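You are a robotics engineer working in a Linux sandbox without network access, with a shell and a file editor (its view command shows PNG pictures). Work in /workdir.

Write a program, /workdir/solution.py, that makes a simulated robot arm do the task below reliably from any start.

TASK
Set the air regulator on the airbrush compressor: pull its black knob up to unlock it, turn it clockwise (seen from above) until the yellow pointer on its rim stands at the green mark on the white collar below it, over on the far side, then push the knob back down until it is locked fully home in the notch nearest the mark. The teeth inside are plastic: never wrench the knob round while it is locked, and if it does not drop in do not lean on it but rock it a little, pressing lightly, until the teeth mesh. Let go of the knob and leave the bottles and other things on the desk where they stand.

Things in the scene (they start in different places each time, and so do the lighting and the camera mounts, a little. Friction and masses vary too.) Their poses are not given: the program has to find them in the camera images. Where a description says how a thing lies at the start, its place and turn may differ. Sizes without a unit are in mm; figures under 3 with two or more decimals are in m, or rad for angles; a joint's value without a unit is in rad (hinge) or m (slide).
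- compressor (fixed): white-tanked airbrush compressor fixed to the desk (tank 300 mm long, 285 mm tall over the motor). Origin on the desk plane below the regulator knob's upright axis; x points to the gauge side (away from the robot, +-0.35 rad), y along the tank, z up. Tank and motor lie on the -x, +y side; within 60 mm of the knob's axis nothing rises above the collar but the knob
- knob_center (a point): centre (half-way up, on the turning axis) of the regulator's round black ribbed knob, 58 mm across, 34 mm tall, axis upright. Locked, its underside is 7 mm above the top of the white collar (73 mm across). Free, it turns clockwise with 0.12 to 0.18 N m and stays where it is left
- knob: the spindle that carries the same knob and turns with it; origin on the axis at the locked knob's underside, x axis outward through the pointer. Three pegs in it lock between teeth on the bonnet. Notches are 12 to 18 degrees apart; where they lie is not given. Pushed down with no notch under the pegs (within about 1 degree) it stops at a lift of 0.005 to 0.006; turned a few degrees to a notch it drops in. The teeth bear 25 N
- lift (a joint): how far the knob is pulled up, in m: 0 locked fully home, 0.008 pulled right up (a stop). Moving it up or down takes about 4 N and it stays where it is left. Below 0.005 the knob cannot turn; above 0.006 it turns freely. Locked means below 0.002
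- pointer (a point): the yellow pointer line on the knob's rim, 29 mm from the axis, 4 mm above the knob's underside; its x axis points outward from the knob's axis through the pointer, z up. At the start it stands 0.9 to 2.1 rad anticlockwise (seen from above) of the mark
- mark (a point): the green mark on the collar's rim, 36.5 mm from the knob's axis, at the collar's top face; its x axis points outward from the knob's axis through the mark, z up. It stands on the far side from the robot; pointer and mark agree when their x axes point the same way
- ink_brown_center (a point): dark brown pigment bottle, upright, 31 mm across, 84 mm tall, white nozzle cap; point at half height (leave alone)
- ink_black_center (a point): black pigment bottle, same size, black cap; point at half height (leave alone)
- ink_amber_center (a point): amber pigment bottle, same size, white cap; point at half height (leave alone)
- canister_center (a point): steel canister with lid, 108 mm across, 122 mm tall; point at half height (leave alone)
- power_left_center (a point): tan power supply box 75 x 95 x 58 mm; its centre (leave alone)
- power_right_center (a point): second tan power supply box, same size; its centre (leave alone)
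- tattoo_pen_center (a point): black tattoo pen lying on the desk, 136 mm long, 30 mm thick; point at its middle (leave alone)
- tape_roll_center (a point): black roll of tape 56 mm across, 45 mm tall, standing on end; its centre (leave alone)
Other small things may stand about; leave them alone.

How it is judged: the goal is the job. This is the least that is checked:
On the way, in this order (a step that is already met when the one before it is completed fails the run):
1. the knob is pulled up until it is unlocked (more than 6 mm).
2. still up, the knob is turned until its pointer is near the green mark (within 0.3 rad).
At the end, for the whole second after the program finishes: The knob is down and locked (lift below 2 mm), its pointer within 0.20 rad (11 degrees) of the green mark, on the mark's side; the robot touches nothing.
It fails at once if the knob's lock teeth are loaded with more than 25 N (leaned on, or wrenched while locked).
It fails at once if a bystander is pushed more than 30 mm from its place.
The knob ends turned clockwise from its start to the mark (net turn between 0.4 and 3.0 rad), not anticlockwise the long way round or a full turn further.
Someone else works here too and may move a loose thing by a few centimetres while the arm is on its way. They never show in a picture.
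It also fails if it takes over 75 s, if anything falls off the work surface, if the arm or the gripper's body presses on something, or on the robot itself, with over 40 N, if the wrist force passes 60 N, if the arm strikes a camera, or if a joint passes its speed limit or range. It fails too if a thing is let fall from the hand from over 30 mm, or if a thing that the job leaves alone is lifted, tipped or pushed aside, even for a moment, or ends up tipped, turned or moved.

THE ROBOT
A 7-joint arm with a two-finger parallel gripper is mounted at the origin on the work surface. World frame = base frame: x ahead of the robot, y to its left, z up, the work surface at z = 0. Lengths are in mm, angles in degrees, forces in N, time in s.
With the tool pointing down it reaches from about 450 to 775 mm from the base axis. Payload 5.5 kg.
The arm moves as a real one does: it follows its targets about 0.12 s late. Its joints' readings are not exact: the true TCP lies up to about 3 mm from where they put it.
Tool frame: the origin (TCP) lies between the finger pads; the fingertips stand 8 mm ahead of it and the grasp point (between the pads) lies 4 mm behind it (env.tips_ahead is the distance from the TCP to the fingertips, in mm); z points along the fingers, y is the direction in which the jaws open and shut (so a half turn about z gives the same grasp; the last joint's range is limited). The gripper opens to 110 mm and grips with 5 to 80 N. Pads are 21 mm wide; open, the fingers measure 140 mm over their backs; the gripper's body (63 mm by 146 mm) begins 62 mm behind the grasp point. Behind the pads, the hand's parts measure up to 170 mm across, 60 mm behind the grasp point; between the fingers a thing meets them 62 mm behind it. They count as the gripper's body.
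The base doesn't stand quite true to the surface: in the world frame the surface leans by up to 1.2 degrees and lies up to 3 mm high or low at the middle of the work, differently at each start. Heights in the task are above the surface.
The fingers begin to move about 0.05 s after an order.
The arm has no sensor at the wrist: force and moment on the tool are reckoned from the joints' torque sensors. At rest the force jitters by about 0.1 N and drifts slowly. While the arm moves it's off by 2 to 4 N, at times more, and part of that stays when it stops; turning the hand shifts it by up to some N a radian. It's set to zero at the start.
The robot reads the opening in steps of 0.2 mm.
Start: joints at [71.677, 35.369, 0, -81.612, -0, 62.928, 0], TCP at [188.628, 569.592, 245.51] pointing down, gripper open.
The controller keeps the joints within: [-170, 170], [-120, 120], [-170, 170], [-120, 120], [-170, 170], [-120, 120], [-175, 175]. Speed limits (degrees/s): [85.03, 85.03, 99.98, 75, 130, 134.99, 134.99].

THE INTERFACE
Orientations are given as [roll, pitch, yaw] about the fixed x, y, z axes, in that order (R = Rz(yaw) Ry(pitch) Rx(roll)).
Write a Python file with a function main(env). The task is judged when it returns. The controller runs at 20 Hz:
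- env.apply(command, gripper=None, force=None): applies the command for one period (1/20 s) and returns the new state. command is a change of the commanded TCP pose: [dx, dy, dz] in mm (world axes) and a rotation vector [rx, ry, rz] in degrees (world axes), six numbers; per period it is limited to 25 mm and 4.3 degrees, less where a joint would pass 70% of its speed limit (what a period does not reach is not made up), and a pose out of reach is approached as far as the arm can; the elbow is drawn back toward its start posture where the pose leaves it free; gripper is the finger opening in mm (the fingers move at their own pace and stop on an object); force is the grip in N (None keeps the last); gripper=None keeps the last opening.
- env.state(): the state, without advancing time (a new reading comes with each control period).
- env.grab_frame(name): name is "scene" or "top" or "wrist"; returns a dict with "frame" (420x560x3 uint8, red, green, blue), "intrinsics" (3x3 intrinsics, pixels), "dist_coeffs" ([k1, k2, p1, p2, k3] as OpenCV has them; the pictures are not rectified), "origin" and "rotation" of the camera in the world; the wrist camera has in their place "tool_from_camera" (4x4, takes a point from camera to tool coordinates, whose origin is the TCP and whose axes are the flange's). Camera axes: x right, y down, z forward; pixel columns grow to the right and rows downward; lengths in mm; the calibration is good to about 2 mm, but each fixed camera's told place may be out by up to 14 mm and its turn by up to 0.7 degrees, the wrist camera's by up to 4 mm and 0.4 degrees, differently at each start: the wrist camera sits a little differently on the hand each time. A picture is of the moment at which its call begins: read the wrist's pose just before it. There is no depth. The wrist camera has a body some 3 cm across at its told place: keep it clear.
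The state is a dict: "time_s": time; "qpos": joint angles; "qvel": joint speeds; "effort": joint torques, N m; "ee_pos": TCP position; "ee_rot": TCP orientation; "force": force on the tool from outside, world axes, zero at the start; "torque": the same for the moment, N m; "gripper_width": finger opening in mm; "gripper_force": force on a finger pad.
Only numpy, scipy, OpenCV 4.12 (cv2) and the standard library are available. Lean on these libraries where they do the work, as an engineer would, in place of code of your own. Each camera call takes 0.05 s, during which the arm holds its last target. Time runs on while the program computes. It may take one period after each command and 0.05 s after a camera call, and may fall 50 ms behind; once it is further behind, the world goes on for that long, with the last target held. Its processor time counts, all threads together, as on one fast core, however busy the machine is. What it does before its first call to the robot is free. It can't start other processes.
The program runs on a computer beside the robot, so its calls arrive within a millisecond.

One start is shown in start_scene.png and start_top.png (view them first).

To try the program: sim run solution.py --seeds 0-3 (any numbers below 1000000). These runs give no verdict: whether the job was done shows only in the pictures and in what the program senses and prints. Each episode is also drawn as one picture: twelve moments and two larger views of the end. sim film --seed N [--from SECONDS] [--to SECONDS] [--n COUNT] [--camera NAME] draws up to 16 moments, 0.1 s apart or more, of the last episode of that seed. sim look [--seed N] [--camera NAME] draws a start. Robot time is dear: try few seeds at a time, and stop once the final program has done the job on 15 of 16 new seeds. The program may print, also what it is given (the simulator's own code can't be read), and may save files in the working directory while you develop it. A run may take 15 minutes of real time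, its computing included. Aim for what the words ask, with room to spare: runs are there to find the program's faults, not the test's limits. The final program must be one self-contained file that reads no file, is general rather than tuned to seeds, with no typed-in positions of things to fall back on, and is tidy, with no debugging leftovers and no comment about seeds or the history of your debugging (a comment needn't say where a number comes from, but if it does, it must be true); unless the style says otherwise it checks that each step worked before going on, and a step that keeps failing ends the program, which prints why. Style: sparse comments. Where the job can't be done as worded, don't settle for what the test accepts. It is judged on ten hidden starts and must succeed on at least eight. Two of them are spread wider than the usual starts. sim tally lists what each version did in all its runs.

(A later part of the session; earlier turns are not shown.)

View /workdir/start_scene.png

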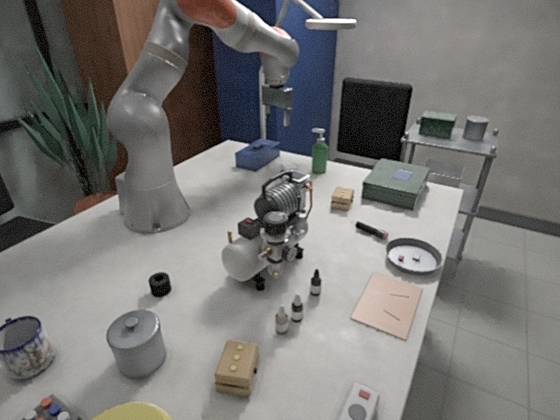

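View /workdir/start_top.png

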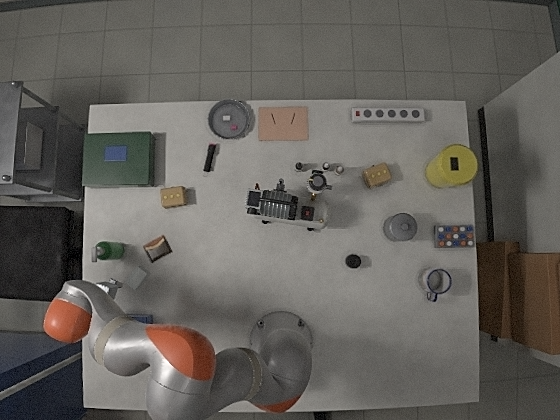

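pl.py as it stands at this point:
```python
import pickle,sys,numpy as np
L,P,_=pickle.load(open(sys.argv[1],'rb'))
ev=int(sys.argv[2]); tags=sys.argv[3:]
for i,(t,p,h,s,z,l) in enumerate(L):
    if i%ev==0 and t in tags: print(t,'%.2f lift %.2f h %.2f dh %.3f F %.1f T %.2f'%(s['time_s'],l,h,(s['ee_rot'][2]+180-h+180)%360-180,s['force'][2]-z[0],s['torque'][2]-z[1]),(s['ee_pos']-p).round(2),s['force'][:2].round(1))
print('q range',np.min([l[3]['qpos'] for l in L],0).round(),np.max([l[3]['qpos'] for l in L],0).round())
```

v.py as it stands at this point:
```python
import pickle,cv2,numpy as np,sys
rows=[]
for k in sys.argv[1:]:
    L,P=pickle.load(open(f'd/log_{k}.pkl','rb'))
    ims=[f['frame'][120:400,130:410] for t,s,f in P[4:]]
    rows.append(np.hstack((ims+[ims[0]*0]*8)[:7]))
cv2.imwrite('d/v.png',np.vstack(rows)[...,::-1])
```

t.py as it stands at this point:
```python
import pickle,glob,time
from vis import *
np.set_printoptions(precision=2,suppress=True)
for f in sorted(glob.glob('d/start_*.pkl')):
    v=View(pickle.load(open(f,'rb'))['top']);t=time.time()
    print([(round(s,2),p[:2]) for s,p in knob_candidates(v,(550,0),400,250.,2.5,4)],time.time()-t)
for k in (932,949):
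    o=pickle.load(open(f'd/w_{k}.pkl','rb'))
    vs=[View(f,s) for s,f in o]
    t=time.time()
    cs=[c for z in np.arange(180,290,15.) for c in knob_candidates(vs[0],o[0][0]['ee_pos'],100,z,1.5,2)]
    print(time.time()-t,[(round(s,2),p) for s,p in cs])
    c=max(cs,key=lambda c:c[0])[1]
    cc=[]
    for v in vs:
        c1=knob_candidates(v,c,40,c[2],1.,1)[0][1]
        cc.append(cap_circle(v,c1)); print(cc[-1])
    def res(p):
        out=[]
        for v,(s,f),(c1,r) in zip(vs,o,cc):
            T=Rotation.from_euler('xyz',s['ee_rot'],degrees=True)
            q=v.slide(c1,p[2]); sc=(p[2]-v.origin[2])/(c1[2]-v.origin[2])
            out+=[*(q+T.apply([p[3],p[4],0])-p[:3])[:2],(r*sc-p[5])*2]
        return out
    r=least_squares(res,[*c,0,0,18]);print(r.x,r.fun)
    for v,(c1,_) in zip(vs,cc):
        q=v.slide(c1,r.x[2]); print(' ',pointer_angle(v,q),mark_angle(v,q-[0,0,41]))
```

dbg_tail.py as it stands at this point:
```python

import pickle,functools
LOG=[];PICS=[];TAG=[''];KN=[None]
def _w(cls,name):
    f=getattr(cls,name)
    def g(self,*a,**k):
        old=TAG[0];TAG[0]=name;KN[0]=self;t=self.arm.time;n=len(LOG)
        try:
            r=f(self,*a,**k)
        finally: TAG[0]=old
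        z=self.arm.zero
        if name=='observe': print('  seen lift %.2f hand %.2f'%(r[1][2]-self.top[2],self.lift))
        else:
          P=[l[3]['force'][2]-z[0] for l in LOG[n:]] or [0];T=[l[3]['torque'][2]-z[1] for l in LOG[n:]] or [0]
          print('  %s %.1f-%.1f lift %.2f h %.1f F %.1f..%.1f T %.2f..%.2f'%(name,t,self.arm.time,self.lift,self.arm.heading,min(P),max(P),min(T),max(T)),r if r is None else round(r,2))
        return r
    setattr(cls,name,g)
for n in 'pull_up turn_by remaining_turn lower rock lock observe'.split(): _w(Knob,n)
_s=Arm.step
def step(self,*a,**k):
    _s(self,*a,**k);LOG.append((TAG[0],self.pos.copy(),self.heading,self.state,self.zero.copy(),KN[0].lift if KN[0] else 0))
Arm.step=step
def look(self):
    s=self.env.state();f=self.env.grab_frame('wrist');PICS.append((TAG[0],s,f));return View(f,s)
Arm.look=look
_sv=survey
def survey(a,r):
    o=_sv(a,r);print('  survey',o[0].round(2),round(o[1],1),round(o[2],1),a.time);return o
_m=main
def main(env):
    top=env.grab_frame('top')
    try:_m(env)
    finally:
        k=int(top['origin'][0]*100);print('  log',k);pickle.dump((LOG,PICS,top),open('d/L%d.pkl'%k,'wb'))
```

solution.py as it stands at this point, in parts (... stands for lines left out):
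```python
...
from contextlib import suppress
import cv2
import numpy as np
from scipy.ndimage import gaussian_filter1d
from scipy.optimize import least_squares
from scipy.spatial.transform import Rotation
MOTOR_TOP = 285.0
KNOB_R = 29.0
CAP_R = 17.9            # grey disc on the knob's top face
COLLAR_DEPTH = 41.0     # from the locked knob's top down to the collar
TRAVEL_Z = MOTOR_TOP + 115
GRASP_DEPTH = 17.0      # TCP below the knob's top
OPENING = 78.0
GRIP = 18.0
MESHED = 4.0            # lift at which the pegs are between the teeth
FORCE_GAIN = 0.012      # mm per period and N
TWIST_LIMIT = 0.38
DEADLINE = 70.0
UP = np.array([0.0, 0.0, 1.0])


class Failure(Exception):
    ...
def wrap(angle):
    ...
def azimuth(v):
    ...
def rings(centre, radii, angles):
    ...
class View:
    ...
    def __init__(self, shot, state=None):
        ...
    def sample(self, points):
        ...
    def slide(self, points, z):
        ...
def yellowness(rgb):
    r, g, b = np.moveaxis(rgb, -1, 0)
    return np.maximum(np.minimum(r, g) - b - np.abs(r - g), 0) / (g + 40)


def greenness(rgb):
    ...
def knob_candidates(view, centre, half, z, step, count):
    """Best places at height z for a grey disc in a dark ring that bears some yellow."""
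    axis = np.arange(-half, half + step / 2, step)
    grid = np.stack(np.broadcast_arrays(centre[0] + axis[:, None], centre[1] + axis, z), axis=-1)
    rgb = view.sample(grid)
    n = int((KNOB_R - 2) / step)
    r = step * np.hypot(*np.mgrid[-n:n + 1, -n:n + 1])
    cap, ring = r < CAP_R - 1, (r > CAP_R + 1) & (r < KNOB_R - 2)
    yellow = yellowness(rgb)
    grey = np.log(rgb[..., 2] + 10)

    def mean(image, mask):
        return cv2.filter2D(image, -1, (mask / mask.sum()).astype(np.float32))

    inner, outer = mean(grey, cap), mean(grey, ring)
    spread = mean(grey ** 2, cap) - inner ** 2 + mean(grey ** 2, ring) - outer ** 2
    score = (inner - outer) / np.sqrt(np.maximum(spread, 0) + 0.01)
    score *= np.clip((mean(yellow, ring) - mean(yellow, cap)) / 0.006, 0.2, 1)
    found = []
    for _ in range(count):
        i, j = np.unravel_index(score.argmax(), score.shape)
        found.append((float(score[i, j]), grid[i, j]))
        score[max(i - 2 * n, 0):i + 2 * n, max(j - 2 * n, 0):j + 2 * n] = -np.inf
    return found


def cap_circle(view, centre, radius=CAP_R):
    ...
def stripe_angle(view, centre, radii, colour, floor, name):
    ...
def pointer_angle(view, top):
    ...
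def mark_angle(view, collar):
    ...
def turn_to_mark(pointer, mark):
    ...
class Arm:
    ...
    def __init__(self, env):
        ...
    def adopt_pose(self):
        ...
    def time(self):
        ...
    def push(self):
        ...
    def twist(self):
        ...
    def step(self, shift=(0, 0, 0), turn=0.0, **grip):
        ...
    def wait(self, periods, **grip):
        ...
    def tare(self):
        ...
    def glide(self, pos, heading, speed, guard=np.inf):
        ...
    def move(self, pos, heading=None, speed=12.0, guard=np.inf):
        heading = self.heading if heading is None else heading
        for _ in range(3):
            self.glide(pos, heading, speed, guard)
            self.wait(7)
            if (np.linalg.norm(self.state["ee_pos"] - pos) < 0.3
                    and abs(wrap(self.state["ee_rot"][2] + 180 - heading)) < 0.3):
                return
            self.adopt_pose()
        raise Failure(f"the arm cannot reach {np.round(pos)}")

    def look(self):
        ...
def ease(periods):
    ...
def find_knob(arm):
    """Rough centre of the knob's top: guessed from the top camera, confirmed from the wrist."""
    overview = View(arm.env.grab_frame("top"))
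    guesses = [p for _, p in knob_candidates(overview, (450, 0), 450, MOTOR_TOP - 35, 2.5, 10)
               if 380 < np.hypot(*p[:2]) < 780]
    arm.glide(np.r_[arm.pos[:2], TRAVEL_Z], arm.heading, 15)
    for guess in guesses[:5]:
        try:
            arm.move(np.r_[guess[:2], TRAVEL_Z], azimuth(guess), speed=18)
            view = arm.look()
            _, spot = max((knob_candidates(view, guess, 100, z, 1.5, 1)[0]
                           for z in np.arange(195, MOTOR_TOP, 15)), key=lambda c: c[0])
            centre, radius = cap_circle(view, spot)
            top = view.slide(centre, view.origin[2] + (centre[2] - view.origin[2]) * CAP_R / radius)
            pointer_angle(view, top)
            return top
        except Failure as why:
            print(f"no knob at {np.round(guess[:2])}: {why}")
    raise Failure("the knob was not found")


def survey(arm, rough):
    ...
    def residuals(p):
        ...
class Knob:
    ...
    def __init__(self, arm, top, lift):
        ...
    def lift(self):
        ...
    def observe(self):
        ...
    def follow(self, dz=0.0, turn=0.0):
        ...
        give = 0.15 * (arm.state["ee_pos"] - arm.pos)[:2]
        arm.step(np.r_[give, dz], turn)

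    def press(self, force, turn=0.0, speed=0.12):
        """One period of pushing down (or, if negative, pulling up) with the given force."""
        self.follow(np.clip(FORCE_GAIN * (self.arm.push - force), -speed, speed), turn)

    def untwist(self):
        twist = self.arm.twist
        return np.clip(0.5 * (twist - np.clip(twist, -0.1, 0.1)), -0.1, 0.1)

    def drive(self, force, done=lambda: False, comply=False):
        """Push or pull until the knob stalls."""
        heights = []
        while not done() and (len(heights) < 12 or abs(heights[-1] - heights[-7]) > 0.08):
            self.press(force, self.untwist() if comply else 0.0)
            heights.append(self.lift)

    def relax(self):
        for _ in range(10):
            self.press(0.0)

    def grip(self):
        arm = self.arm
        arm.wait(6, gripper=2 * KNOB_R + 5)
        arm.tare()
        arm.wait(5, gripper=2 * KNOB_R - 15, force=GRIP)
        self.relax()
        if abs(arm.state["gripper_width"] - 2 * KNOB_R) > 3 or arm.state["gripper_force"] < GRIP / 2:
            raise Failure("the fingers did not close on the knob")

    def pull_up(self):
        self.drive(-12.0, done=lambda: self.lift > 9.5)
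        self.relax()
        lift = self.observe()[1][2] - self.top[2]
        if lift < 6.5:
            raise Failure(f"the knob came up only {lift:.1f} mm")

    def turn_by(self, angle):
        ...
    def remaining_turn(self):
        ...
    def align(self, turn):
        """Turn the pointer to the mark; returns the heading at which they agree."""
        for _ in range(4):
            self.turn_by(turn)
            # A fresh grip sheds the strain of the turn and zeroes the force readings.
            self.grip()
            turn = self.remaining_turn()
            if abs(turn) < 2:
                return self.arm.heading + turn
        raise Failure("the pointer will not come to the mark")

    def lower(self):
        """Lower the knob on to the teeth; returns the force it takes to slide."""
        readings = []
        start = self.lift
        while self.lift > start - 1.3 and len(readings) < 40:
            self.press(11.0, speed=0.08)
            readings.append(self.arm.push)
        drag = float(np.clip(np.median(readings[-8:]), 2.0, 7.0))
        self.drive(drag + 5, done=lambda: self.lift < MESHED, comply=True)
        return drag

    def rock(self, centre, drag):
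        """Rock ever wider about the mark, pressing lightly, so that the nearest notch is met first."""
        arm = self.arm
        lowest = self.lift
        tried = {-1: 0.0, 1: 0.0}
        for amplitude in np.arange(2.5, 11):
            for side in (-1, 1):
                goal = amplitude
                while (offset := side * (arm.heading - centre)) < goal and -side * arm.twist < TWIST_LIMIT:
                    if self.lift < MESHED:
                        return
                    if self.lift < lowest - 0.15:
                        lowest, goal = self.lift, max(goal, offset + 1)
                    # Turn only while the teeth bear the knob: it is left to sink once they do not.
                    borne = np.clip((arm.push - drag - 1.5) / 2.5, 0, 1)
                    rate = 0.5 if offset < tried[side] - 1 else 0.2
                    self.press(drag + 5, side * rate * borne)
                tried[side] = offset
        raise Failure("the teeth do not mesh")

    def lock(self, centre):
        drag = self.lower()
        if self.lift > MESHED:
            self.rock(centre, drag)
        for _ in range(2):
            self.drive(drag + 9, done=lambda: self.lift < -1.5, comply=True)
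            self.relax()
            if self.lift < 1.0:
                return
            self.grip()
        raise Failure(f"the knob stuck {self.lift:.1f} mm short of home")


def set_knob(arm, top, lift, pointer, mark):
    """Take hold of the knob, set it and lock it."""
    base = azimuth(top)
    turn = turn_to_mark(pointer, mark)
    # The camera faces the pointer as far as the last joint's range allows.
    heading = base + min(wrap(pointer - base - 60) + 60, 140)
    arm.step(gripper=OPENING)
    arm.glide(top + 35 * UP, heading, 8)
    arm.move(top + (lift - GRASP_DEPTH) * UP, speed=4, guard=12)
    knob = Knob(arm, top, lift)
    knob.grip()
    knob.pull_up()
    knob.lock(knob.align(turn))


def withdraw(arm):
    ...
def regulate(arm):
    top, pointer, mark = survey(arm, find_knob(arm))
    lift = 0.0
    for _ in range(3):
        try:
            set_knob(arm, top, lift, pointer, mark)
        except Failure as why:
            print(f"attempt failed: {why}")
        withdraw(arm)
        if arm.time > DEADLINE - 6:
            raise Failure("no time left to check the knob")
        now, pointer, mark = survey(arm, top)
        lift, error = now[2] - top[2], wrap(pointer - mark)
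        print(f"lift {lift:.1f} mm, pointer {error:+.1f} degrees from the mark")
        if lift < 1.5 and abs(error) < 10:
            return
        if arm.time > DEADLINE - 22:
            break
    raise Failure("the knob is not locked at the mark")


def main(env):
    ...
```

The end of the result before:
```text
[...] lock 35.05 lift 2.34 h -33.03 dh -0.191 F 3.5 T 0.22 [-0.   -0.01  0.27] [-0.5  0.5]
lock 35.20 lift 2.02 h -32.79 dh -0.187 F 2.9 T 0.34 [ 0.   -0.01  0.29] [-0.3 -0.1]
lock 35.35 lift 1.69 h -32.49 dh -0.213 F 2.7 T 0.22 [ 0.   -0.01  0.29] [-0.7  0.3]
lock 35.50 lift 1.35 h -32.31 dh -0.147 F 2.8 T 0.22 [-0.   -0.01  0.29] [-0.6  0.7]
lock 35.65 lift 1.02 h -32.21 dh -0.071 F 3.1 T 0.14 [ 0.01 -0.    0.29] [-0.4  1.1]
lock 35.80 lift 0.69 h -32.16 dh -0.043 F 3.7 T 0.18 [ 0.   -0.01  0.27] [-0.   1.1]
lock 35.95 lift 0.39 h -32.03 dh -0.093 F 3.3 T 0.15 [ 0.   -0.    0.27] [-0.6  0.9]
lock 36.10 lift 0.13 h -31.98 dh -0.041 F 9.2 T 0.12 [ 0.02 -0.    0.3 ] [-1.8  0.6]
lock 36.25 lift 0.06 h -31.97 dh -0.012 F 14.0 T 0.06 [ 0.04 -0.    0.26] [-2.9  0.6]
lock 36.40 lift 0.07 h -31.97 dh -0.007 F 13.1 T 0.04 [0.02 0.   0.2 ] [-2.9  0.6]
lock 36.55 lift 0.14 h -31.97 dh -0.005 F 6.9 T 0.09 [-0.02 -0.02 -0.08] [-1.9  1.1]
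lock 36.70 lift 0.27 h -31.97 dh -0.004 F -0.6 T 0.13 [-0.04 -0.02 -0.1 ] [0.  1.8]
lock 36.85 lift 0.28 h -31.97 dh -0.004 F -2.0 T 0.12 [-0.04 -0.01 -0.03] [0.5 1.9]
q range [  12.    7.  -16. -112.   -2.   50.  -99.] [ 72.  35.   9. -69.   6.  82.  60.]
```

```bash
cd /workdir; python3 - <<'E'
s=open('solution.py').read()
def rep(a,b):
    global s
    assert s.count(a)==1,a
    s=s.replace(a,b)
rep('''    def untwist(self):
        twist = self.arm.twist
        return np.clip(0.5 * (twist - np.clip(twist, -0.1, 0.1)), -0.1, 0.1)

''','')
rep('done=lambda: False, comply=False):\n        """Push or pull until the knob stalls."""','done):\n        """Push or pull until done or until the knob stalls."""')
rep("self.press(force, self.untwist() if comply else 0.0)","self.press(force)")
rep("done=lambda: self.lift < MESHED, comply=True)","done=lambda: self.lift < MESHED)")
rep('''MESHED = 4.0            # lift at which the pegs are between the teeth
''','''ENTERING = 4.7          # lift below which the pegs are in the mouth of a notch
MESHED = 4.0            # lift below which the pegs are between the teeth
''')
rep('''                while (offset := side * (arm.heading - centre)) < goal and -side * arm.twist < TWIST_LIMIT:
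                    if self.lift < MESHED:
                        return
''','''                while (offset := side * (arm.heading - centre)) < goal:
                    if self.lift < MESHED or (self.lift < ENTERING and -side * arm.twist > TWIST_LIMIT):
                        return
''')
rep('''        if self.lift > MESHED:
            self.rock(centre, drag)
        for _ in range(2):
            self.drive(drag + 9, done=lambda: self.lift < -1.5, comply=True)
            self.relax()
            if self.lift < 1.0:
                return
            self.grip()
''','''        for _ in range(3):
            if self.lift > ENTERING:
                self.rock(centre, drag)
            self.regrip()
            self.drive(drag + 9, done=lambda: self.lift < -1.5)
            self.relax()
            if self.lift < 1.0:
                return
''')
rep('''    def grip(self):
        arm = self.arm
''','''    def grip(self):
        """A fresh grip sheds any strain between hand and knob and zeroes the force readings."""
        arm = self.arm
''')
rep("            # A fresh grip sheds the strain of the turn and zeroes the force readings.\n","")
rep("self.regrip()","self.grip()")
rep("if 380 < np.hypot","if 350 < np.hypot")
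open('solution.py','w').write(s)
E
cat solution.py dbg_tail.py > dbg.py; sim run dbg.py --seeds 12,17,11,18 2>&1 | grep -v drawn;  python3 pl.py d/L36024.pkl 4 rock lock; python3 pl.py d/L32829.pkl 4 lock
```

```text
seed 12: ran (48.65 s)
  peaks (forces smoothed over 0.04 s; joint_speed as a share of its limit): {'wrist_N': 13.59, 'joint_speed': 0.44}
  printed:
      survey [409.58 148.33 245.55] 72.7 -39.0 10.35
      seen lift 8.02 hand 7.99
      pull_up 14.5-19.8 lift 7.99 h 72.7 F -13.6..1.7 T -0.31..0.04 None
      turn_by 19.8-24.5 lift 7.97 h -39.0 F -4.1..1.4 T -0.33..0.29 None
      seen lift 7.29 hand 7.96
      remaining_turn 25.8-25.8 lift 7.96 h -39.0 F 0.0..0.0 T 0.00..0.00 -0.02
      lower 25.8-28.3 lift 5.32 h -39.0 F -0.3..7.8 T -0.09..0.12 3.11
      rock 28.3-35.5 lift 3.99 h -34.2 F 4.4..9.5 T -0.32..0.54 None
      lock 25.8-40.4 lift 0.20 h -34.2 F -1.9..13.1 T -0.59..0.27 None
      survey [409.57 148.3  245.5 ] -33.3 -38.9 47.3
    lift -0.1 mm, pointer +5.6 degrees from the mark
    done: the knob is locked at the mark
      log 32829
seed 17: ran (45.2 s)
  peaks (forces smoothed over 0.04 s; joint_speed as a share of its limit): {'wrist_N': 12.77, 'joint_speed': 0.45}
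  printed:
      survey [ 446.17 -144.24  243.72] 80.1 2.1 11.5
      seen lift 7.96 hand 7.95
      pull_up 14.9-20.2 lift 7.95 h 80.1 F -13.6..1.2 T -0.41..0.02 None
      turn_by 20.2-23.8 lift 7.92 h 2.1 F -0.9..2.5 T -0.71..0.01 None
      seen lift 7.45 hand 7.89
      remaining_turn 25.1-25.1 lift 7.89 h 2.1 F 0.0..0.0 T 0.00..0.00 -0.06
      lower 25.1-28.6 lift 4.48 h 2.1 F 0.1..6.3 T -0.07..0.19 2.08
      lock 25.1-35.3 lift 0.91 h 2.1 F -0.4..10.8 T -0.14..0.29 None
      survey [ 446.16 -144.22  244.95] 2.9 2.1 43.85
    lift 1.2 mm, pointer +0.9 degrees from the mark
    done: the knob is locked at the mark
      log 36024
seed 11: ran (49.6 s)
  peaks (forces smoothed over 0.04 s; joint_speed as a share of its limit): {'wrist_N': 12.88, 'joint_speed': 0.43}
  printed:
      survey [467.83  79.07 238.64] 66.4 -44.7 10.7
      seen lift 7.99 hand 7.96
      pull_up 14.8-20.2 lift 7.96 h 66.4 F -13.0..0.7 T -0.03..0.08 None
      turn_by 20.2-24.9 lift 7.92 h -44.7 F -1.3..2.9 T 0.00..0.20 None
      seen lift 7.75 hand 7.91
      remaining_turn 26.2-26.2 lift 7.91 h -44.7 F 0.0..0.0 T 0.00..0.00 -0.89
      lower 26.2-28.8 lift 5.24 h -44.7 F -0.2..7.3 T -0.03..0.02 2.85
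      rock 28.8-36.2 lift 3.98 h -40.2 F 4.3..9.2 T -0.25..0.28 None
      lock 26.2-41.1 lift -0.02 h -40.2 F -1.5..12.8 T -0.16..0.38 None
      survey [467.81  79.11 238.45] -39.2 -44.0 48.25
    lift -0.2 mm, pointer +4.8 degrees from the mark
    done: the knob is locked at the mark
      log 32394
seed 18: ran (44.5 s)
  peaks (forces smoothed over 0.04 s; joint_speed as a share of its limit): {'wrist_N': 13.17, 'joint_speed': 0.43}
  printed:
      survey [480.33  75.84 248.09] 68.6 -11.3 10.75
      seen lift 8.01 hand 8.00
      pull_up 14.8-20.0 lift 8.00 h 68.6 F -12.9..1.4 T -0.09..0.14 None
      turn_by 20.0-23.7 lift 7.99 h -11.3 F -3.8..1.4 T 0.08..1.01 None
      seen lift 7.84 hand 7.98
      remaining_turn 25.0-25.0 lift 7.98 h -11.3 F 0.0..0.0 T 0.00..0.00 -0.03
      lower 25.0-27.6 lift 5.37 h -11.3 F 0.1..7.5 T -0.03..0.18 3.45
      rock 27.6-30.6 lift 3.99 h -8.6 F 3.4..9.1 T -0.21..0.38 None
      lock 25.0-35.5 lift 0.28 h -8.6 F -0.4..12.9 T -0.31..0.27 None
      survey [480.28  75.9  248.13] -7.8 -11.3 43.15
    lift 0.0 mm, pointer +3.5 degrees from the mark
    done: the knob is locked at the mark
      log 33011
4 run
lock 28.75 lift 4.38 h 2.15 dh 0.001 F 0.0 T 0.07 [ 0.01 -0.01  0.05] [ 3.2 -0.7]
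lock 28.95 lift 4.33 h 2.15 dh 0.001 F 0.2 T 0.09 [-0.  0.  0.] [ 3.1 -0.8]
lock 29.15 lift 4.32 h 2.15 dh 0.000 F -0.0 T 0.07 [-0.01 -0.   -0.  ] [ 3.1 -0.8]
lock 29.35 lift 4.33 h 2.15 dh -0.004 F -0.4 T 0.05 [ 0.01 -0.09  0.  ] [ 3.3 -2.1]
lock 29.55 lift 4.33 h 2.15 dh -0.004 F -0.2 T 0.03 [ 0.01 -0.06  0.01] [ 3.4 -2.1]
lock 29.75 lift 4.33 h 2.15 dh -0.003 F 0.2 T -0.00 [ 0.01 -0.04  0.01] [ 3.2 -1.7]
lock 29.95 lift 4.33 h 2.15 dh -0.001 F 0.1 T 0.00 [ 0.   -0.03  0.01] [ 3.1 -1.7]
lock 30.15 lift 4.19 h 2.15 dh -0.001 F 4.6 T 0.07 [ 0.03 -0.02  0.3 ] [ 1.9 -0.9]
lock 30.35 lift 3.87 h 2.15 dh 0.001 F 5.4 T 0.06 [ 0.02 -0.01  0.27] [ 1.9 -0.5]
lock 30.55 lift 3.60 h 2.15 dh 0.003 F 5.9 T 0.08 [0.01 0.   0.25] [ 1.7 -0.1]
lock 30.75 lift 3.38 h 2.15 dh 0.004 F 6.6 T 0.15 [0.02 0.   0.25] [ 1.2 -0.2]
lock 30.95 lift 3.16 h 2.15 dh 0.004 F 6.5 T 0.05 [ 0.01 -0.    0.25] [ 1.6 -0.7]
lock 31.15 lift 2.95 h 2.15 dh 0.006 F 6.5 T 0.05 [0.01 0.01 0.26] [ 1.5 -0.8]
lock 31.35 lift 2.75 h 2.15 dh 0.006 F 7.4 T 0.15 [0.01 0.   0.26] [ 0.9 -0.6]
lock 31.55 lift 2.56 h 2.15 dh 0.006 F 8.1 T 0.19 [0.01 0.   0.26] [ 0.6 -0.5]
lock 31.75 lift 2.38 h 2.15 dh 0.008 F 8.2 T 0.20 [ 0.   -0.    0.26] [ 0.6 -0.6]
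lock 31.95 lift 2.20 h 2.15 dh 0.007 F 8.5 T 0.21 [0.   0.   0.26] [ 0.3 -0.9]
lock 32.15 lift 2.03 h 2.15 dh 0.008 F 7.5 T 0.25 [0.   0.01 0.25] [ 0.5 -1. ]
lock 32.35 lift 1.87 h 2.15 dh 0.009 F 7.5 T 0.22 [0.01 0.   0.24] [ 0.6 -0.8]
lock 32.55 lift 1.73 h 2.15 dh 0.010 F 7.9 T 0.21 [0.   0.   0.24] [ 0.4 -1.1]
lock 32.75 lift 1.60 h 2.15 dh 0.009 F 8.8 T 0.20 [0.01 0.01 0.25] [ 0.2 -1. ]
lock 32.95 lift 1.45 h 2.15 dh 0.010 F 7.7 T 0.19 [-0.    0.    0.25] [ 0.7 -1.6]
lock 33.15 lift 1.34 h 2.15 dh 0.011 F 9.0 T 0.24 [0.01 0.01 0.25] [ 0.  -1.1]
lock 33.35 lift 1.21 h 2.15 dh 0.011 F 9.0 T 0.20 [-0.    0.    0.24] [ 0.4 -1.6]
lock 33.55 lift 1.12 h 2.15 dh 0.011 F 10.2 T 0.18 [0.   0.   0.24] [ 0.3 -1.3]
lock 33.75 lift 1.04 h 2.15 dh 0.012 F 7.9 T 0.21 [-0.01  0.    0.22] [ 0.8 -1.6]
lock 33.95 lift 0.94 h 2.15 dh 0.012 F 9.5 T 0.19 [0.   0.01 0.25] [ 0.3 -1.8]
lock 34.15 lift 0.88 h 2.15 dh 0.012 F 10.7 T 0.19 [0.   0.   0.23] [ 0.4 -1.6]
lock 34.35 lift 0.80 h 2.15 dh 0.012 F 8.7 T 0.26 [ 0.   -0.    0.22] [ 0.3 -1.9]
lock 34.55 lift 0.72 h 2.15 dh 0.013 F 9.9 T 0.29 [0.   0.   0.24] [-0.  -1.5]
lock 34.75 lift 0.67 h 2.15 dh 0.014 F 10.8 T 0.28 [0.01 0.   0.23] [-0.1 -1.4]
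lock 34.95 lift 0.73 h 2.15 dh 0.013 F 5.7 T 0.29 [-0.03  0.01 -0.05] [ 0.6 -1.8]
lock 35.15 lift 0.87 h 2.15 dh 0.012 F 0.9 T 0.27 [-0.04  0.01 -0.05] [ 2.  -2.1]
q range [ -26.    9.  -24. -107.   -3.   52.  -98.] [ 72.  35.  10. -69.   5.  82.  53.]
lock 35.55 lift 3.96 h -34.24 dh -0.006 F 4.8 T 0.27 [-0.    0.    0.14] [-0.6  0.9]
lock 35.75 lift 3.83 h -34.24 dh -0.000 F 0.8 T 0.25 [ 0.   -0.    0.01] [0.7 1.6]
lock 35.95 lift 3.83 h -34.24 dh 0.001 F 0.4 T 0.27 [-0.01  0.01  0.01] [0.5 1.4]
lock 36.15 lift 3.81 h -34.24 dh -0.001 F 2.1 T -0.01 [-0.07 -0.05 -0.01] [-1.5 -2.1]
lock 36.35 lift 3.82 h -34.24 dh -0.004 F 1.6 T -0.03 [-0.06 -0.09 -0.02] [-0.6 -0.1]
lock 36.55 lift 3.84 h -34.24 dh -0.000 F -0.4 T -0.02 [-0.07 -0.03 -0.04] [-0.2  1.2]
lock 36.75 lift 3.85 h -34.24 dh 0.001 F -0.4 T -0.00 [-0.04 -0.02 -0.01] [0.3 1.4]
lock 36.95 lift 3.77 h -34.24 dh -0.004 F 3.8 T -0.00 [ 0.01 -0.04  0.27] [0.  0.3]
lock 37.15 lift 3.40 h -34.24 dh 0.001 F 5.0 T -0.08 [ 0.01 -0.    0.27] [-0.5  1.5]
lock 37.35 lift 3.06 h -34.24 dh 0.003 F 5.4 T 0.07 [0.   0.   0.27] [-0.5  0.6]
lock 37.55 lift 2.74 h -34.24 dh 0.002 F 5.6 T 0.06 [ 0.01 -0.01  0.27] [-0.3  0.9]
lock 37.75 lift 2.42 h -34.24 dh 0.003 F 6.6 T 0.14 [0.01 0.   0.26] [-0.5  0.2]
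lock 37.95 lift 2.14 h -34.24 dh 0.003 F 6.3 T 0.15 [ 0.01 -0.01  0.26] [-0.6  0.2]
lock 38.15 lift 1.85 h -34.24 dh -0.001 F 6.1 T 0.14 [ 0.02 -0.04  0.27] [-0.7 -0.2]
lock 38.35 lift 1.56 h -34.24 dh 0.002 F 6.4 T 0.09 [ 0.02 -0.03  0.27] [-1.  -0.3]
lock 38.55 lift 1.28 h -34.24 dh 0.003 F 6.3 T 0.13 [ 0.01 -0.02  0.25] [-1.1 -0.2]
lock 38.75 lift 1.02 h -34.24 dh 0.006 F 6.4 T 0.10 [0.   0.01 0.26] [-1.2  0.7]
lock 38.95 lift 0.75 h -34.24 dh 0.006 F 7.4 T 0.13 [0.   0.   0.25] [-2.   0.1]
lock 39.15 lift 0.51 h -34.24 dh 0.006 F 7.6 T 0.13 [0.01 0.   0.25] [-1.5  0.3]
lock 39.35 lift 0.28 h -34.24 dh 0.007 F 7.9 T 0.16 [-0.    0.    0.23] [-1.6  0.1]
lock 39.55 lift 0.09 h -34.24 dh 0.007 F 8.5 T 0.13 [ 0.   -0.    0.23] [-1.6  0.4]
lock 39.75 lift 0.02 h -34.24 dh 0.008 F 13.0 T 0.12 [0.02 0.   0.23] [-2.9  0. ]
lock 39.95 lift 0.05 h -34.24 dh 0.007 F 10.3 T 0.13 [-0.02 -0.   -0.  ] [-2.6 -0.1]
lock 40.15 lift 0.20 h -34.24 dh 0.007 F -1.0 T 0.09 [-0.04 -0.02 -0.1 ] [-0.1  1. ]
lock 40.35 lift 0.20 h -34.24 dh 0.009 F -1.2 T 0.11 [-0.03 -0.   -0.02] [0.2 1.3]
q range [  12.    7.  -16. -112.   -2.   50.  -99.] [ 72.  35.   9. -69.   6.  82.  61.]
```

```bash
cd /workdir; python3 - <<'E'
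s=open('solution.py').read()
def rep(a,b):
    global s
    assert s.count(a)==1,a
    s=s.replace(a,b)
a=s.index('    def lock(self');b=s.index('def set_knob')
s=s[:a]+'''    def seat(self):
        """Push home in short strokes, gripping afresh so that the tapered notch can turn the knob."""
        for _ in range(6):
            self.grip()
            start = self.lift
            goal = start - STROKE if start > STROKE + 0.4 else -1.5
            self.drive(STOP_FORCE, done=lambda: self.lift < goal)
            self.relax()
            if self.lift < 0.4 or self.lift > start - 0.15:
                return

    def lock(self, centre):
        drag = self.lower()
        for _ in range(2):
            if self.lift > ENTERING:
                self.rock(centre, drag)
            self.seat()
            if self.lift < 1.0:
                return
        raise Failure(f"the knob stuck {self.lift:.1f} mm short of home")


'''+s[b:]
rep("self.drive(-12.0,","self.drive(-STOP_FORCE,")
rep("FORCE_GAIN = 0.012 ","STROKE = 1.2\nSTOP_FORCE = 12.0\nFORCE_GAIN = 0.012 ")
rep("for _ in range(10):\n            self.press(0.0)","for _ in range(7):\n            self.press(0.0)")
rep("arm.wait(6, gripper=2 * KNOB_R + 5)","arm.wait(5, gripper=2 * KNOB_R + 5)")
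rep("if lift < 1.5 and abs","if lift < 1.0 and abs")
open('solution.py','w').write(s)
E
sed -i "s/lower rock lock observe/lower rock seat observe/" dbg_tail.py
cat solution.py dbg_tail.py > dbg.py; sim run dbg.py --seeds 17,12,19 2>&1 | grep -v drawn;  python3 pl.py d/L36024.pkl 4 seat
```

```text
seed 17: ran (45.1 s)
  peaks (forces smoothed over 0.04 s; joint_speed as a share of its limit): {'wrist_N': 13.09, 'joint_speed': 0.45}
  printed:
      survey [ 446.17 -144.24  243.72] 80.1 2.1 11.5
      seen lift 7.99 hand 7.98
      pull_up 14.8-19.9 lift 7.98 h 80.1 F -13.5..0.7 T -0.42..-0.01 None
      turn_by 19.9-23.4 lift 7.90 h 2.1 F -0.8..2.3 T -0.65..-0.02 None
      seen lift 7.35 hand 7.88
      remaining_turn 24.6-24.6 lift 7.88 h 2.1 F 0.0..0.0 T 0.00..0.00 0.17
      lower 24.6-28.2 lift 4.25 h 2.1 F 0.4..7.4 T -0.08..0.13 3.16
      seat 28.2-35.2 lift 0.36 h 2.1 F -1.0..6.3 T -0.07..0.16 None
      survey [ 446.18 -144.22  244.29] 3.2 2.2 43.75
    lift 0.6 mm, pointer +1.0 degrees from the mark
    done: the knob is locked at the mark
      log 36024
seed 12: ran (50.25 s)
  peaks (forces smoothed over 0.04 s; joint_speed as a share of its limit): {'wrist_N': 14.37, 'joint_speed': 0.44}
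  printed:
      survey [409.58 148.33 245.55] 72.7 -39.0 10.35
      seen lift 8.01 hand 7.98
      pull_up 14.3-19.4 lift 7.98 h 72.7 F -13.4..1.4 T -0.31..0.00 None
      turn_by 19.4-24.1 lift 7.94 h -39.0 F -2.3..2.6 T -0.40..0.26 None
      seen lift 7.28 hand 7.91
      remaining_turn 25.2-25.2 lift 7.91 h -39.0 F 0.0..0.0 T 0.00..0.00 -0.02
      lower 25.2-27.8 lift 5.31 h -39.0 F -1.1..8.2 T -0.23..0.04 3.78
      rock 27.8-35.0 lift 3.98 h -34.4 F 4.4..10.4 T -0.40..0.45 None
      seat 35.0-42.0 lift 0.36 h -34.4 F -2.7..13.9 T -0.21..0.10 None
      survey [409.57 148.31 245.54] -33.4 -38.9 48.9
    lift -0.0 mm, pointer +5.5 degrees from the mark
    done: the knob is locked at the mark
      log 32829
seed 19: ran (12.15 s)
  peaks (forces smoothed over 0.04 s; joint_speed as a share of its limit): {'wrist_N': 1.85, 'joint_speed': 0.42}
  printed:
    view skipped: the knob's cap does not look round
    view skipped: the knob's cap does not look round
    stopped: too few clear views of the knob
      log 35327
3 run
seat 28.35 lift 4.15 h 2.15 dh 0.000 F 0.7 T 0.00 [ 0.01 -0.01  0.06] [ 3.3 -0.8]
seat 28.55 lift 4.08 h 2.15 dh 0.001 F 0.7 T 0.03 [-0.01 -0.   -0.  ] [ 3.2 -0.9]
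seat 28.75 lift 4.08 h 2.15 dh 0.001 F 0.8 T 0.02 [-0.01 -0.   -0.  ] [ 3.5 -0.8]
seat 28.95 lift 4.09 h 2.15 dh -0.004 F -0.2 T 0.01 [ 0.02 -0.09  0.01] [ 3.6 -2.2]
seat 29.15 lift 4.09 h 2.15 dh -0.004 F -0.2 T -0.00 [ 0.01 -0.05  0.01] [ 3.6 -2. ]
seat 29.35 lift 4.09 h 2.15 dh -0.003 F 0.1 T -0.01 [ 0.   -0.04  0.  ] [ 3.5 -1.5]
seat 29.55 lift 3.94 h 2.15 dh -0.001 F 4.7 T -0.03 [ 0.02 -0.03  0.3 ] [ 2.7 -0.9]
seat 29.75 lift 3.60 h 2.15 dh 0.001 F 5.8 T -0.07 [ 0.02 -0.01  0.29] [ 2.7 -0.9]
seat 29.95 lift 3.30 h 2.15 dh 0.002 F 5.8 T -0.01 [ 0.02 -0.    0.28] [ 2.1 -1.2]
seat 30.15 lift 3.01 h 2.15 dh 0.003 F 6.3 T 0.08 [0.01 0.   0.27] [ 1.6 -0.9]
seat 30.35 lift 2.79 h 2.15 dh 0.004 F 6.0 T 0.09 [ 0.   -0.    0.03] [ 1.8 -0.8]
seat 30.55 lift 2.87 h 2.15 dh 0.004 F -0.2 T 0.08 [-0.04  0.01 -0.07] [ 2.9 -1. ]
seat 30.75 lift 2.94 h 2.15 dh 0.001 F 0.7 T 0.01 [-0.01 -0.   -0.  ] [ 3.1 -1.1]
seat 30.95 lift 2.94 h 2.15 dh 0.000 F 0.5 T -0.01 [-0.  0. -0.] [ 3.3 -1.3]
seat 31.15 lift 2.94 h 2.15 dh -0.001 F 0.0 T -0.01 [-0.01 -0.   -0.  ] [ 3.2 -1.3]
seat 31.35 lift 2.95 h 2.15 dh 0.000 F 0.2 T 0.03 [ 0.02 -0.02  0.01] [ 3.4 -1.6]
seat 31.55 lift 2.95 h 2.15 dh 0.001 F 0.1 T 0.04 [ 0.01 -0.01 -0.  ] [ 3.3 -1.5]
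seat 31.75 lift 2.95 h 2.15 dh 0.001 F 0.3 T 0.04 [ 0.01 -0.01  0.12] [ 3.4 -1.3]
seat 31.95 lift 2.70 h 2.15 dh 0.001 F 4.9 T 0.04 [ 0.03 -0.01  0.31] [ 2.2 -1.4]
seat 32.15 lift 2.36 h 2.15 dh 0.001 F 5.2 T 0.10 [ 0.03 -0.01  0.29] [ 1.7 -1.2]
seat 32.35 lift 2.02 h 2.15 dh 0.002 F 5.1 T 0.08 [ 0.02 -0.    0.29] [ 1.8 -0.8]
seat 32.55 lift 1.70 h 2.15 dh 0.002 F 5.6 T 0.07 [ 0.01 -0.    0.28] [ 1.7 -1.2]
seat 32.75 lift 1.63 h 2.15 dh 0.003 F 2.7 T 0.04 [-0.03  0.01 -0.04] [ 1.8 -1.2]
seat 32.95 lift 1.67 h 2.15 dh 0.003 F -1.0 T 0.03 [-0.04  0.01 -0.04] [ 3.  -1.9]
seat 33.15 lift 1.70 h 2.15 dh 0.001 F -0.2 T 0.00 [-0.02  0.   -0.01] [ 3.  -1.7]
seat 33.35 lift 1.71 h 2.15 dh 0.001 F 0.1 T 0.01 [0. 0. 0.] [ 2.9 -1.9]
seat 33.55 lift 1.70 h 2.15 dh 0.001 F -0.2 T 0.00 [-0.02  0.03 -0.01] [ 3.  -1.4]
seat 33.75 lift 1.69 h 2.15 dh 0.002 F 0.1 T 0.01 [-0.01  0.02 -0.01] [ 3.1 -1.5]
seat 33.95 lift 1.70 h 2.15 dh 0.002 F -0.0 T -0.00 [-0.01  0.01 -0.  ] [ 2.9 -1.8]
seat 34.15 lift 1.63 h 2.15 dh 0.001 F 3.6 T -0.01 [ 0.03 -0.    0.29] [ 2.9 -1.6]
seat 34.35 lift 1.27 h 2.15 dh 0.001 F 5.1 T 0.10 [0.03 0.   0.29] [ 1.7 -1.6]
seat 34.55 lift 0.93 h 2.15 dh 0.002 F 5.0 T 0.14 [0.03 0.   0.29] [ 1.4 -0.9]
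seat 34.75 lift 0.59 h 2.15 dh 0.003 F 4.9 T 0.12 [0.02 0.01 0.3 ] [ 1.5 -0.8]
seat 34.95 lift 0.30 h 2.15 dh 0.004 F 4.6 T 0.14 [0.01 0.01 0.06] [ 1.4 -1.1]
seat 35.15 lift 0.35 h 2.15 dh 0.002 F 0.6 T 0.13 [-0.03  0.02 -0.04] [ 1.9 -1.3]
q range [ -26.    9.  -24. -107.   -3.   52.  -98.] [ 72.  35.  10. -69.   5.  82.  53.]
```

```bash
cd /workdir; cat > v.py <<'E'
import pickle,cv2,numpy as np,sys
L,P,_=pickle.load(open(sys.argv[1],'rb'))
cv2.imwrite('d/v.png',np.hstack([cv2.resize(f['frame'][140:300,200:360],None,fx=2.4,fy=2.4,interpolation=cv2.INTER_CUBIC) for t,s,f in P[:5]])[...,::-1])
E
python3 v.py d/L35327.pkl
```

View /workdir/d/v.png

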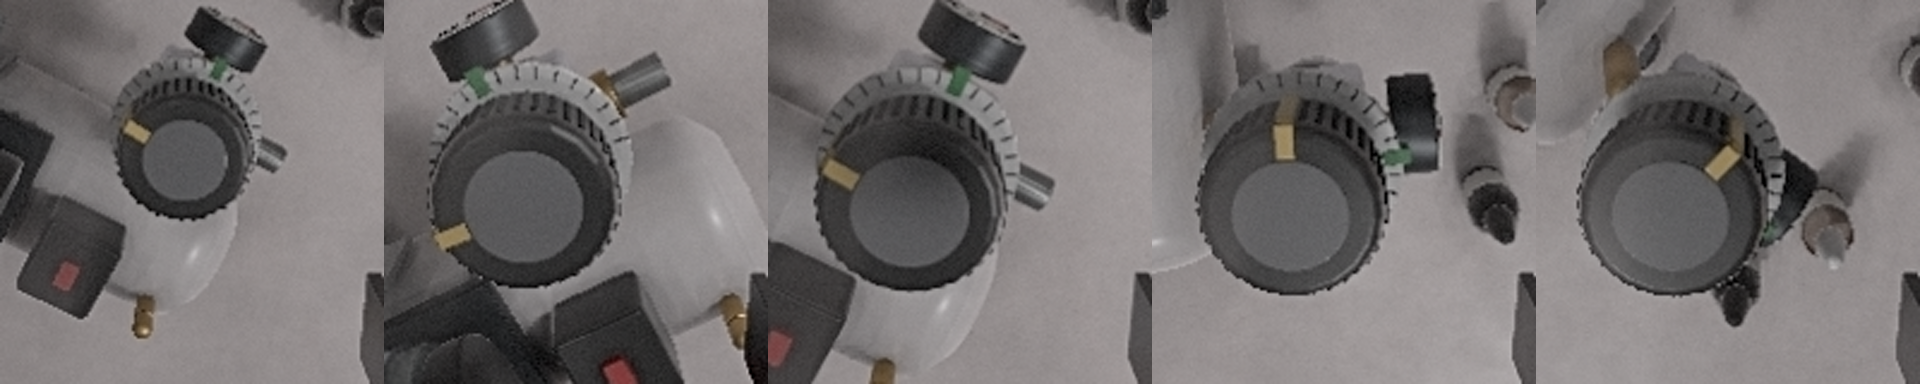

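```bash
cd /workdir; cp solution.py old.py; python3 - <<'E'
s=open('solution.py').read()
def rep(a,b):
    global s
    assert s.count(a)==1,a
    s=s.replace(a,b)
rep("- b - np.abs(r - g), 0)","- b - 0.5 * np.abs(r - g), 0)")
a=s.index('    n = int((KNOB_R - 2)');b=s.index('    found = []')
s=s[:a]+'''    grey = cv2.GaussianBlur(rgb[..., 2], (0, 0), 1.0 / step)
    slope = np.array(np.gradient(grey, step))
    slope /= np.hypot(*slope) + 1.0
    n = int(KNOB_R / step)
    offset = step * np.mgrid[-n:n + 1, -n:n + 1]
    r = np.maximum(np.hypot(*offset), 1e-6)

    def mean(image, weight, factor=1.0):
        return cv2.filter2D(image, -1, (factor * weight / weight.sum()).astype(np.float32))

    # Only the direction of the brightness slope counts, so glare and shadow matter little.
    edge = np.exp(-0.5 * (r - CAP_R) ** 2)
    score = -sum(mean(s, edge, o / r) for s, o in zip(slope, offset))
    yellow = yellowness(rgb)
    stripe = mean(yellow, (r > CAP_R) & (r < KNOB_R - 2)) - mean(yellow, r < CAP_R - 2)
    score *= np.clip(0.5 + stripe / 0.008, 0.5, 1)
'''+s[b:]
rep('''            if self.lift < 0.4 or self.lift > start - 0.15:
                return
''','''            if self.lift > goal + 0.5 and (self.lift < 0.5 or self.lift > start - 0.15):
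                return
''')
open('solution.py','w').write(s)
E
cat > t.py <<'E'
import pickle,glob,time,sys
import solution as S, old as O, numpy as np
np.set_printoptions(precision=1,suppress=True,linewidth=200)
def tops(v):
    for M in (O,S):
        c=[(s,p) for s,p in M.knob_candidates(v,(450,0),450,250.,2.5,10) if 350<np.hypot(*p[:2])<780]
        print('   top',M.__name__,[(round(s,2),p[:2].tolist()) for s,p in c[:3]])
for f in sorted(glob.glob('d/start*.pkl')): tops(S.View(pickle.load(open(f,'rb'))['top']))
for f in sorted(glob.glob('d/L*.pkl')):
    L,P,top=pickle.load(open(f,'rb')); print(f)
    tops(S.View(top))
    v=S.View(P[0][2],P[0][1])
    cs=sorted((c for z in np.arange(195,285,15) for c in S.knob_candidates(v,P[0][1]['ee_pos'],100,z,1.5,2)),key=lambda c:-c[0])
    c,r=S.cap_circle(v,cs[0][1]); rough=v.slide(c,v.origin[2]+(c[2]-v.origin[2])*S.CAP_R/r)
    print('   first',round(cs[0][0],2),rough,'other',round(max(s for s,p in cs if np.hypot(*(p-c)[:2])>30),2))
    o=[]
    for t,s,fr in P[1:]:
        v=S.View(fr,s); z=rough[2]+(8 if t=='observe' else 0)
        cs=S.knob_candidates(v,rough,40,z,1.,1)
        try:
            c,r=S.cap_circle(v,cs[0][1]); a=np.arange(0,360,2.)
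            y=S.yellowness(v.sample(S.rings(c,np.arange(20,25.1,.5),a))).mean(1); g=S.greenness(v.sample(S.rings(v.slide(c,z)*[1,1,0]+[0,0,rough[2]-41],np.arange(32,36.1,.5),a))).mean(1)
            o.append('%.2f/%.1f/y%d/g%d'%(cs[0][0],r,100*(y.max()-np.median(y)),100*(g.max()-np.median(g))))
        except S.Failure as e:o.append('FAIL %.2f'%cs[0][0])
    print('  ',*o)
E
python3 t.py
```

```text
   top old [(2.08, [550.0, -102.5]), (0.84, [665.0, 382.5]), (0.54, [650.0, 315.0])]
   top solution [(0.83, [550.0, -102.5]), (0.48, [665.0, 382.5]), (0.44, [457.5, -107.5])]
   top old [(2.54, [462.5, -52.5]), (1.02, [367.5, -90.0]), (0.94, [330.0, 450.0])]
   top solution [(0.86, [462.5, -52.5]), (0.63, [385.0, 42.5]), (0.58, [365.0, -92.5])]
   top old [(2.18, [535.0, 42.5]), (1.47, [695.0, -177.5]), (0.64, [400.0, 95.0])]
   top solution [(0.81, [535.0, 42.5]), (0.72, [695.0, -177.5]), (0.48, [397.5, 97.5])]
   top old [(2.09, [565.0, -110.0]), (1.04, [455.0, -112.5]), (0.92, [507.5, -50.0])]
   top solution [(0.86, [565.0, -112.5]), (0.68, [455.0, -112.5]), (0.58, [507.5, -50.0])]
   top old [(2.33, [490.0, 0.0]), (1.36, [697.5, -202.5]), (0.87, [387.5, -22.5])]
   top solution [(0.84, [490.0, 0.0]), (0.72, [700.0, -202.5]), (0.61, [387.5, -22.5])]
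   top old [(2.03, [555.0, -47.5]), (0.57, [647.5, 410.0])]
   top solution [(0.82, [552.5, -47.5]), (0.45, [692.5, -200.0]), (0.43, [772.5, 87.5])]
d/L32394.pkl
   top old [(1.83, [450.0, 77.5]), (0.88, [415.0, -427.5]), (0.78, [372.5, 202.5])]
   top solution [(0.81, [447.5, 77.5]), (0.55, [287.5, -340.0]), (0.52, [415.0, -427.5])]
   first 0.83 [465.5  76.2 238.9] other 0.58
   0.84/17.9/y25/g23 0.82/17.8/y25/g20 0.82/17.8/y26/g10 0.80/18.0/y26/g0 0.80/17.8/y25/g12 0.83/17.8/y25/g0 0.78/17.9/y29/g25 0.85/17.9/y27/g23 0.83/17.8/y24/g21 0.82/17.8/y24/g14 0.83/17.9/y26/g0
d/L32824.pkl
   top old [(2.48, [462.5, -52.5]), (0.92, [385.0, 40.0]), (0.91, [367.5, -92.5])]
   top solution [(0.87, [462.5, -52.5]), (0.65, [385.0, 40.0]), (0.6, [705.0, -215.0])]
   first 0.86 [465.  -40.9 241.1] other 0.62
   0.88/18.0/y18/g22 0.87/17.9/y18/g23 0.89/18.0/y19/g24 0.89/18.0/y20/g9 0.90/18.1/y23/g8 0.90/18.1/y23/g0 0.80/18.0/y22/g25 0.89/18.0/y19/g23 0.88/17.9/y18/g23 0.88/18.0/y20/g24 0.88/18.0/y19/g9
d/L32829.pkl
   top old [(1.92, [410.0, 157.5]), (1.0, [702.5, -190.0]), (0.64, [367.5, 262.5])]
   top solution [(0.8, [410.0, 157.5]), (0.71, [702.5, -190.0]), (0.51, [370.0, 260.0])]
   first 0.84 [411.7 149.6 246.7] other 0.47
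   0.84/17.8/y25/g24 0.85/17.8/y24/g24 0.84/17.8/y25/g12 0.81/17.8/y25/g0 0.85/17.7/y28/g11 0.85/17.7/y28/g0 0.84/17.6/y28/g27 0.83/17.8/y26/g24 0.85/17.8/y26/g25 0.85/17.8/y23/g9 0.82/17.8/y22/g0
d/L33011.pkl
   top old [(2.29, [482.5, 82.5]), (1.08, [412.5, -407.5]), (0.77, [625.0, 420.0])]
   top solution [(0.84, [482.5, 82.5]), (0.57, [410.0, -407.5]), (0.5, [387.5, 50.0])]
   first 0.84 [479.   74.7 248.1] other 0.47
   0.86/18.0/y22/g25 0.84/17.8/y21/g23 0.87/17.9/y24/g22 0.87/17.9/y23/g0 0.86/18.0/y26/g23 0.86/18.0/y26/g27 0.76/17.6/y24/g26 0.88/18.0/y23/g24 0.82/17.8/y23/g24 0.87/17.9/y23/g23 0.89/18.0/y22/g2
d/L33993.pkl
   top old [(1.64, [635.0, -45.0]), (0.62, [705.0, 215.0]), (0.51, [460.0, -380.0])]
   top solution [(0.74, [635.0, -47.5]), (0.6, [460.0, -380.0]), (0.4, [710.0, 220.0])]
   first 0.83 [640.9 -49.8 244.5] other 0.45
   0.83/17.9/y23/g17 0.82/17.9/y24/g19 0.82/17.8/y23/g17 0.78/17.7/y22/g2 0.79/17.8/y25/g16 0.80/17.8/y25/g8 0.80/17.9/y27/g22 0.82/17.9/y24/g17 0.82/17.9/y24/g19 0.81/17.8/y23/g17 0.78/17.7/y20/g2
d/L34249.pkl
   top old [(2.05, [550.0, -102.5]), (0.85, [665.0, 382.5]), (0.54, [650.0, 315.0])]
   top solution [(0.83, [550.0, -102.5]), (0.48, [665.0, 382.5]), (0.46, [717.5, -202.5])]
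   first 0.86 [ 536.5 -107.6  242.2] other 0.43
   0.85/17.8/y19/g22 0.85/17.9/y21/g22 0.84/17.7/y22/g21 0.86/17.8/y22/g0 0.86/17.7/y23/g8 0.87/17.7/y23/g0 0.83/17.8/y23/g26 0.86/17.9/y21/g22 0.86/17.9/y22/g23 0.85/17.7/y20/g21 0.85/17.8/y22/g0
d/L34387.pkl
   top old [(1.93, [567.5, -12.5]), (0.86, [332.5, 450.0]), (0.85, [697.5, -215.0])]
   top solution [(0.82, [567.5, -15.0]), (0.64, [700.0, -217.5]), (0.48, [455.0, -22.5])]
   first 0.86 [577.   -2.1 250. ] other 0.54
   0.85/17.9/y24/g17 0.84/17.9/y23/g18 0.82/17.8/y23/g14 0.78/17.7/y22/g13 FAIL 0.62 FAIL 0.62 0.85/17.8/y25/g19 0.86/17.9/y24/g17 0.85/17.9/y23/g19 0.82/17.8/y22/g15 0.76/17.7/y21/g14
d/L34907.pkl
   top old [(2.14, [475.0, 40.0]), (0.81, [422.5, -307.5]), (0.73, [627.5, 302.5])]
   top solution [(0.82, [475.0, 40.0]), (0.52, [420.0, -307.5]), (0.4, [392.5, -25.0])]
   first 0.84 [479.6  26.8 245.5] other 0.36
   0.85/17.8/y19/g16 0.85/17.8/y20/g21 0.81/17.8/y19/g20 0.84/17.8/y19/g17 0.85/17.8/y21/g15 0.86/17.8/y21/g19 0.78/17.8/y23/g24 0.85/17.8/y18/g17 0.85/17.9/y20/g21 0.83/17.8/y19/g20 0.84/17.8/y17/g17
d/L35327.pkl
   top old [(1.08, [517.5, 97.5]), (0.73, [610.0, 425.0]), (0.53, [632.5, 287.5])]
   top solution [(0.78, [517.5, 97.5]), (0.46, [647.5, 292.5]), (0.43, [715.0, -187.5])]
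   first 0.84 [509.1  86.8 243.9] other 0.48
   0.85/18.0/y16/g16 0.82/17.9/y15/g20 0.79/17.7/y16/g16 0.72/17.6/y17/g0
d/L35769.pkl
   top old [(2.09, [565.0, -110.0]), (1.08, [455.0, -112.5]), (1.04, [507.5, -50.0])]
   top solution [(0.86, [565.0, -112.5]), (0.69, [455.0, -112.5]), (0.56, [507.5, -50.0])]
   first 0.86 [ 559.4 -113.   247.5] other 0.62
   0.85/17.8/y21/g20 0.86/17.9/y22/g25 0.86/17.8/y24/g22 0.85/17.7/y22/g20 0.87/17.8/y25/g21 0.86/17.8/y25/g23 0.83/17.8/y27/g26 0.85/17.8/y23/g22 0.85/17.9/y24/g24 0.87/17.8/y22/g22 0.85/17.7/y22/g20
d/L36024.pkl
   top old [(2.07, [427.5, -130.0])]
   top solution [(0.8, [427.5, -130.0]), (0.46, [332.5, -150.0]), (0.46, [690.0, -190.0])]
   first 0.82 [ 449.1 -145.5  244.5] other 0.61
   0.84/17.8/y17/g19 0.85/17.9/y19/g22 0.83/17.8/y22/g22 0.84/17.8/y21/g23 0.86/17.8/y22/g26 0.86/17.8/y22/g25 0.79/18.0/y23/g25 0.82/17.8/y20/g19 0.84/17.9/y21/g22 0.84/17.9/y21/g23 0.84/17.9/y21/g23
d/L38686.pkl
   top old [(2.0, [490.0, 90.0]), (1.14, [725.0, -197.5]), (0.8, [490.0, 262.5])]
   top solution [(0.79, [490.0, 92.5]), (0.66, [725.0, -197.5]), (0.65, [382.5, 422.5])]
   first 0.83 [480.7  79.9 248.2] other 0.46
   0.83/17.6/y17/g15 0.81/17.8/y21/g16 0.84/17.7/y22/g10 0.84/17.8/y22/g0 0.87/17.6/y23/g1 0.87/17.6/y23/g0 0.76/17.6/y21/g18 0.83/17.7/y20/g16 0.82/17.8/y22/g17 0.85/17.7/y20/g10 0.84/17.8/y21/g0
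d/L39329.pkl
   top old [(2.11, [535.0, -165.0]), (0.74, [645.0, 397.5]), (0.62, [450.0, -45.0])]
   top solution [(0.83, [535.0, -167.5]), (0.54, [430.0, -157.5]), (0.49, [450.0, -45.0])]
   first 0.85 [ 540.5 -168.1  243. ] other 0.64
   0.86/17.9/y25/g14 0.85/17.8/y23/g21 0.85/17.9/y27/g23 0.87/17.8/y24/g21 0.81/17.9/y28/g23 0.81/17.9/y28/g24 0.84/17.9/y29/g24 0.87/17.9/y26/g15 0.86/17.8/y25/g22 0.88/17.9/y26/g24 0.87/17.8/y23/g22
```

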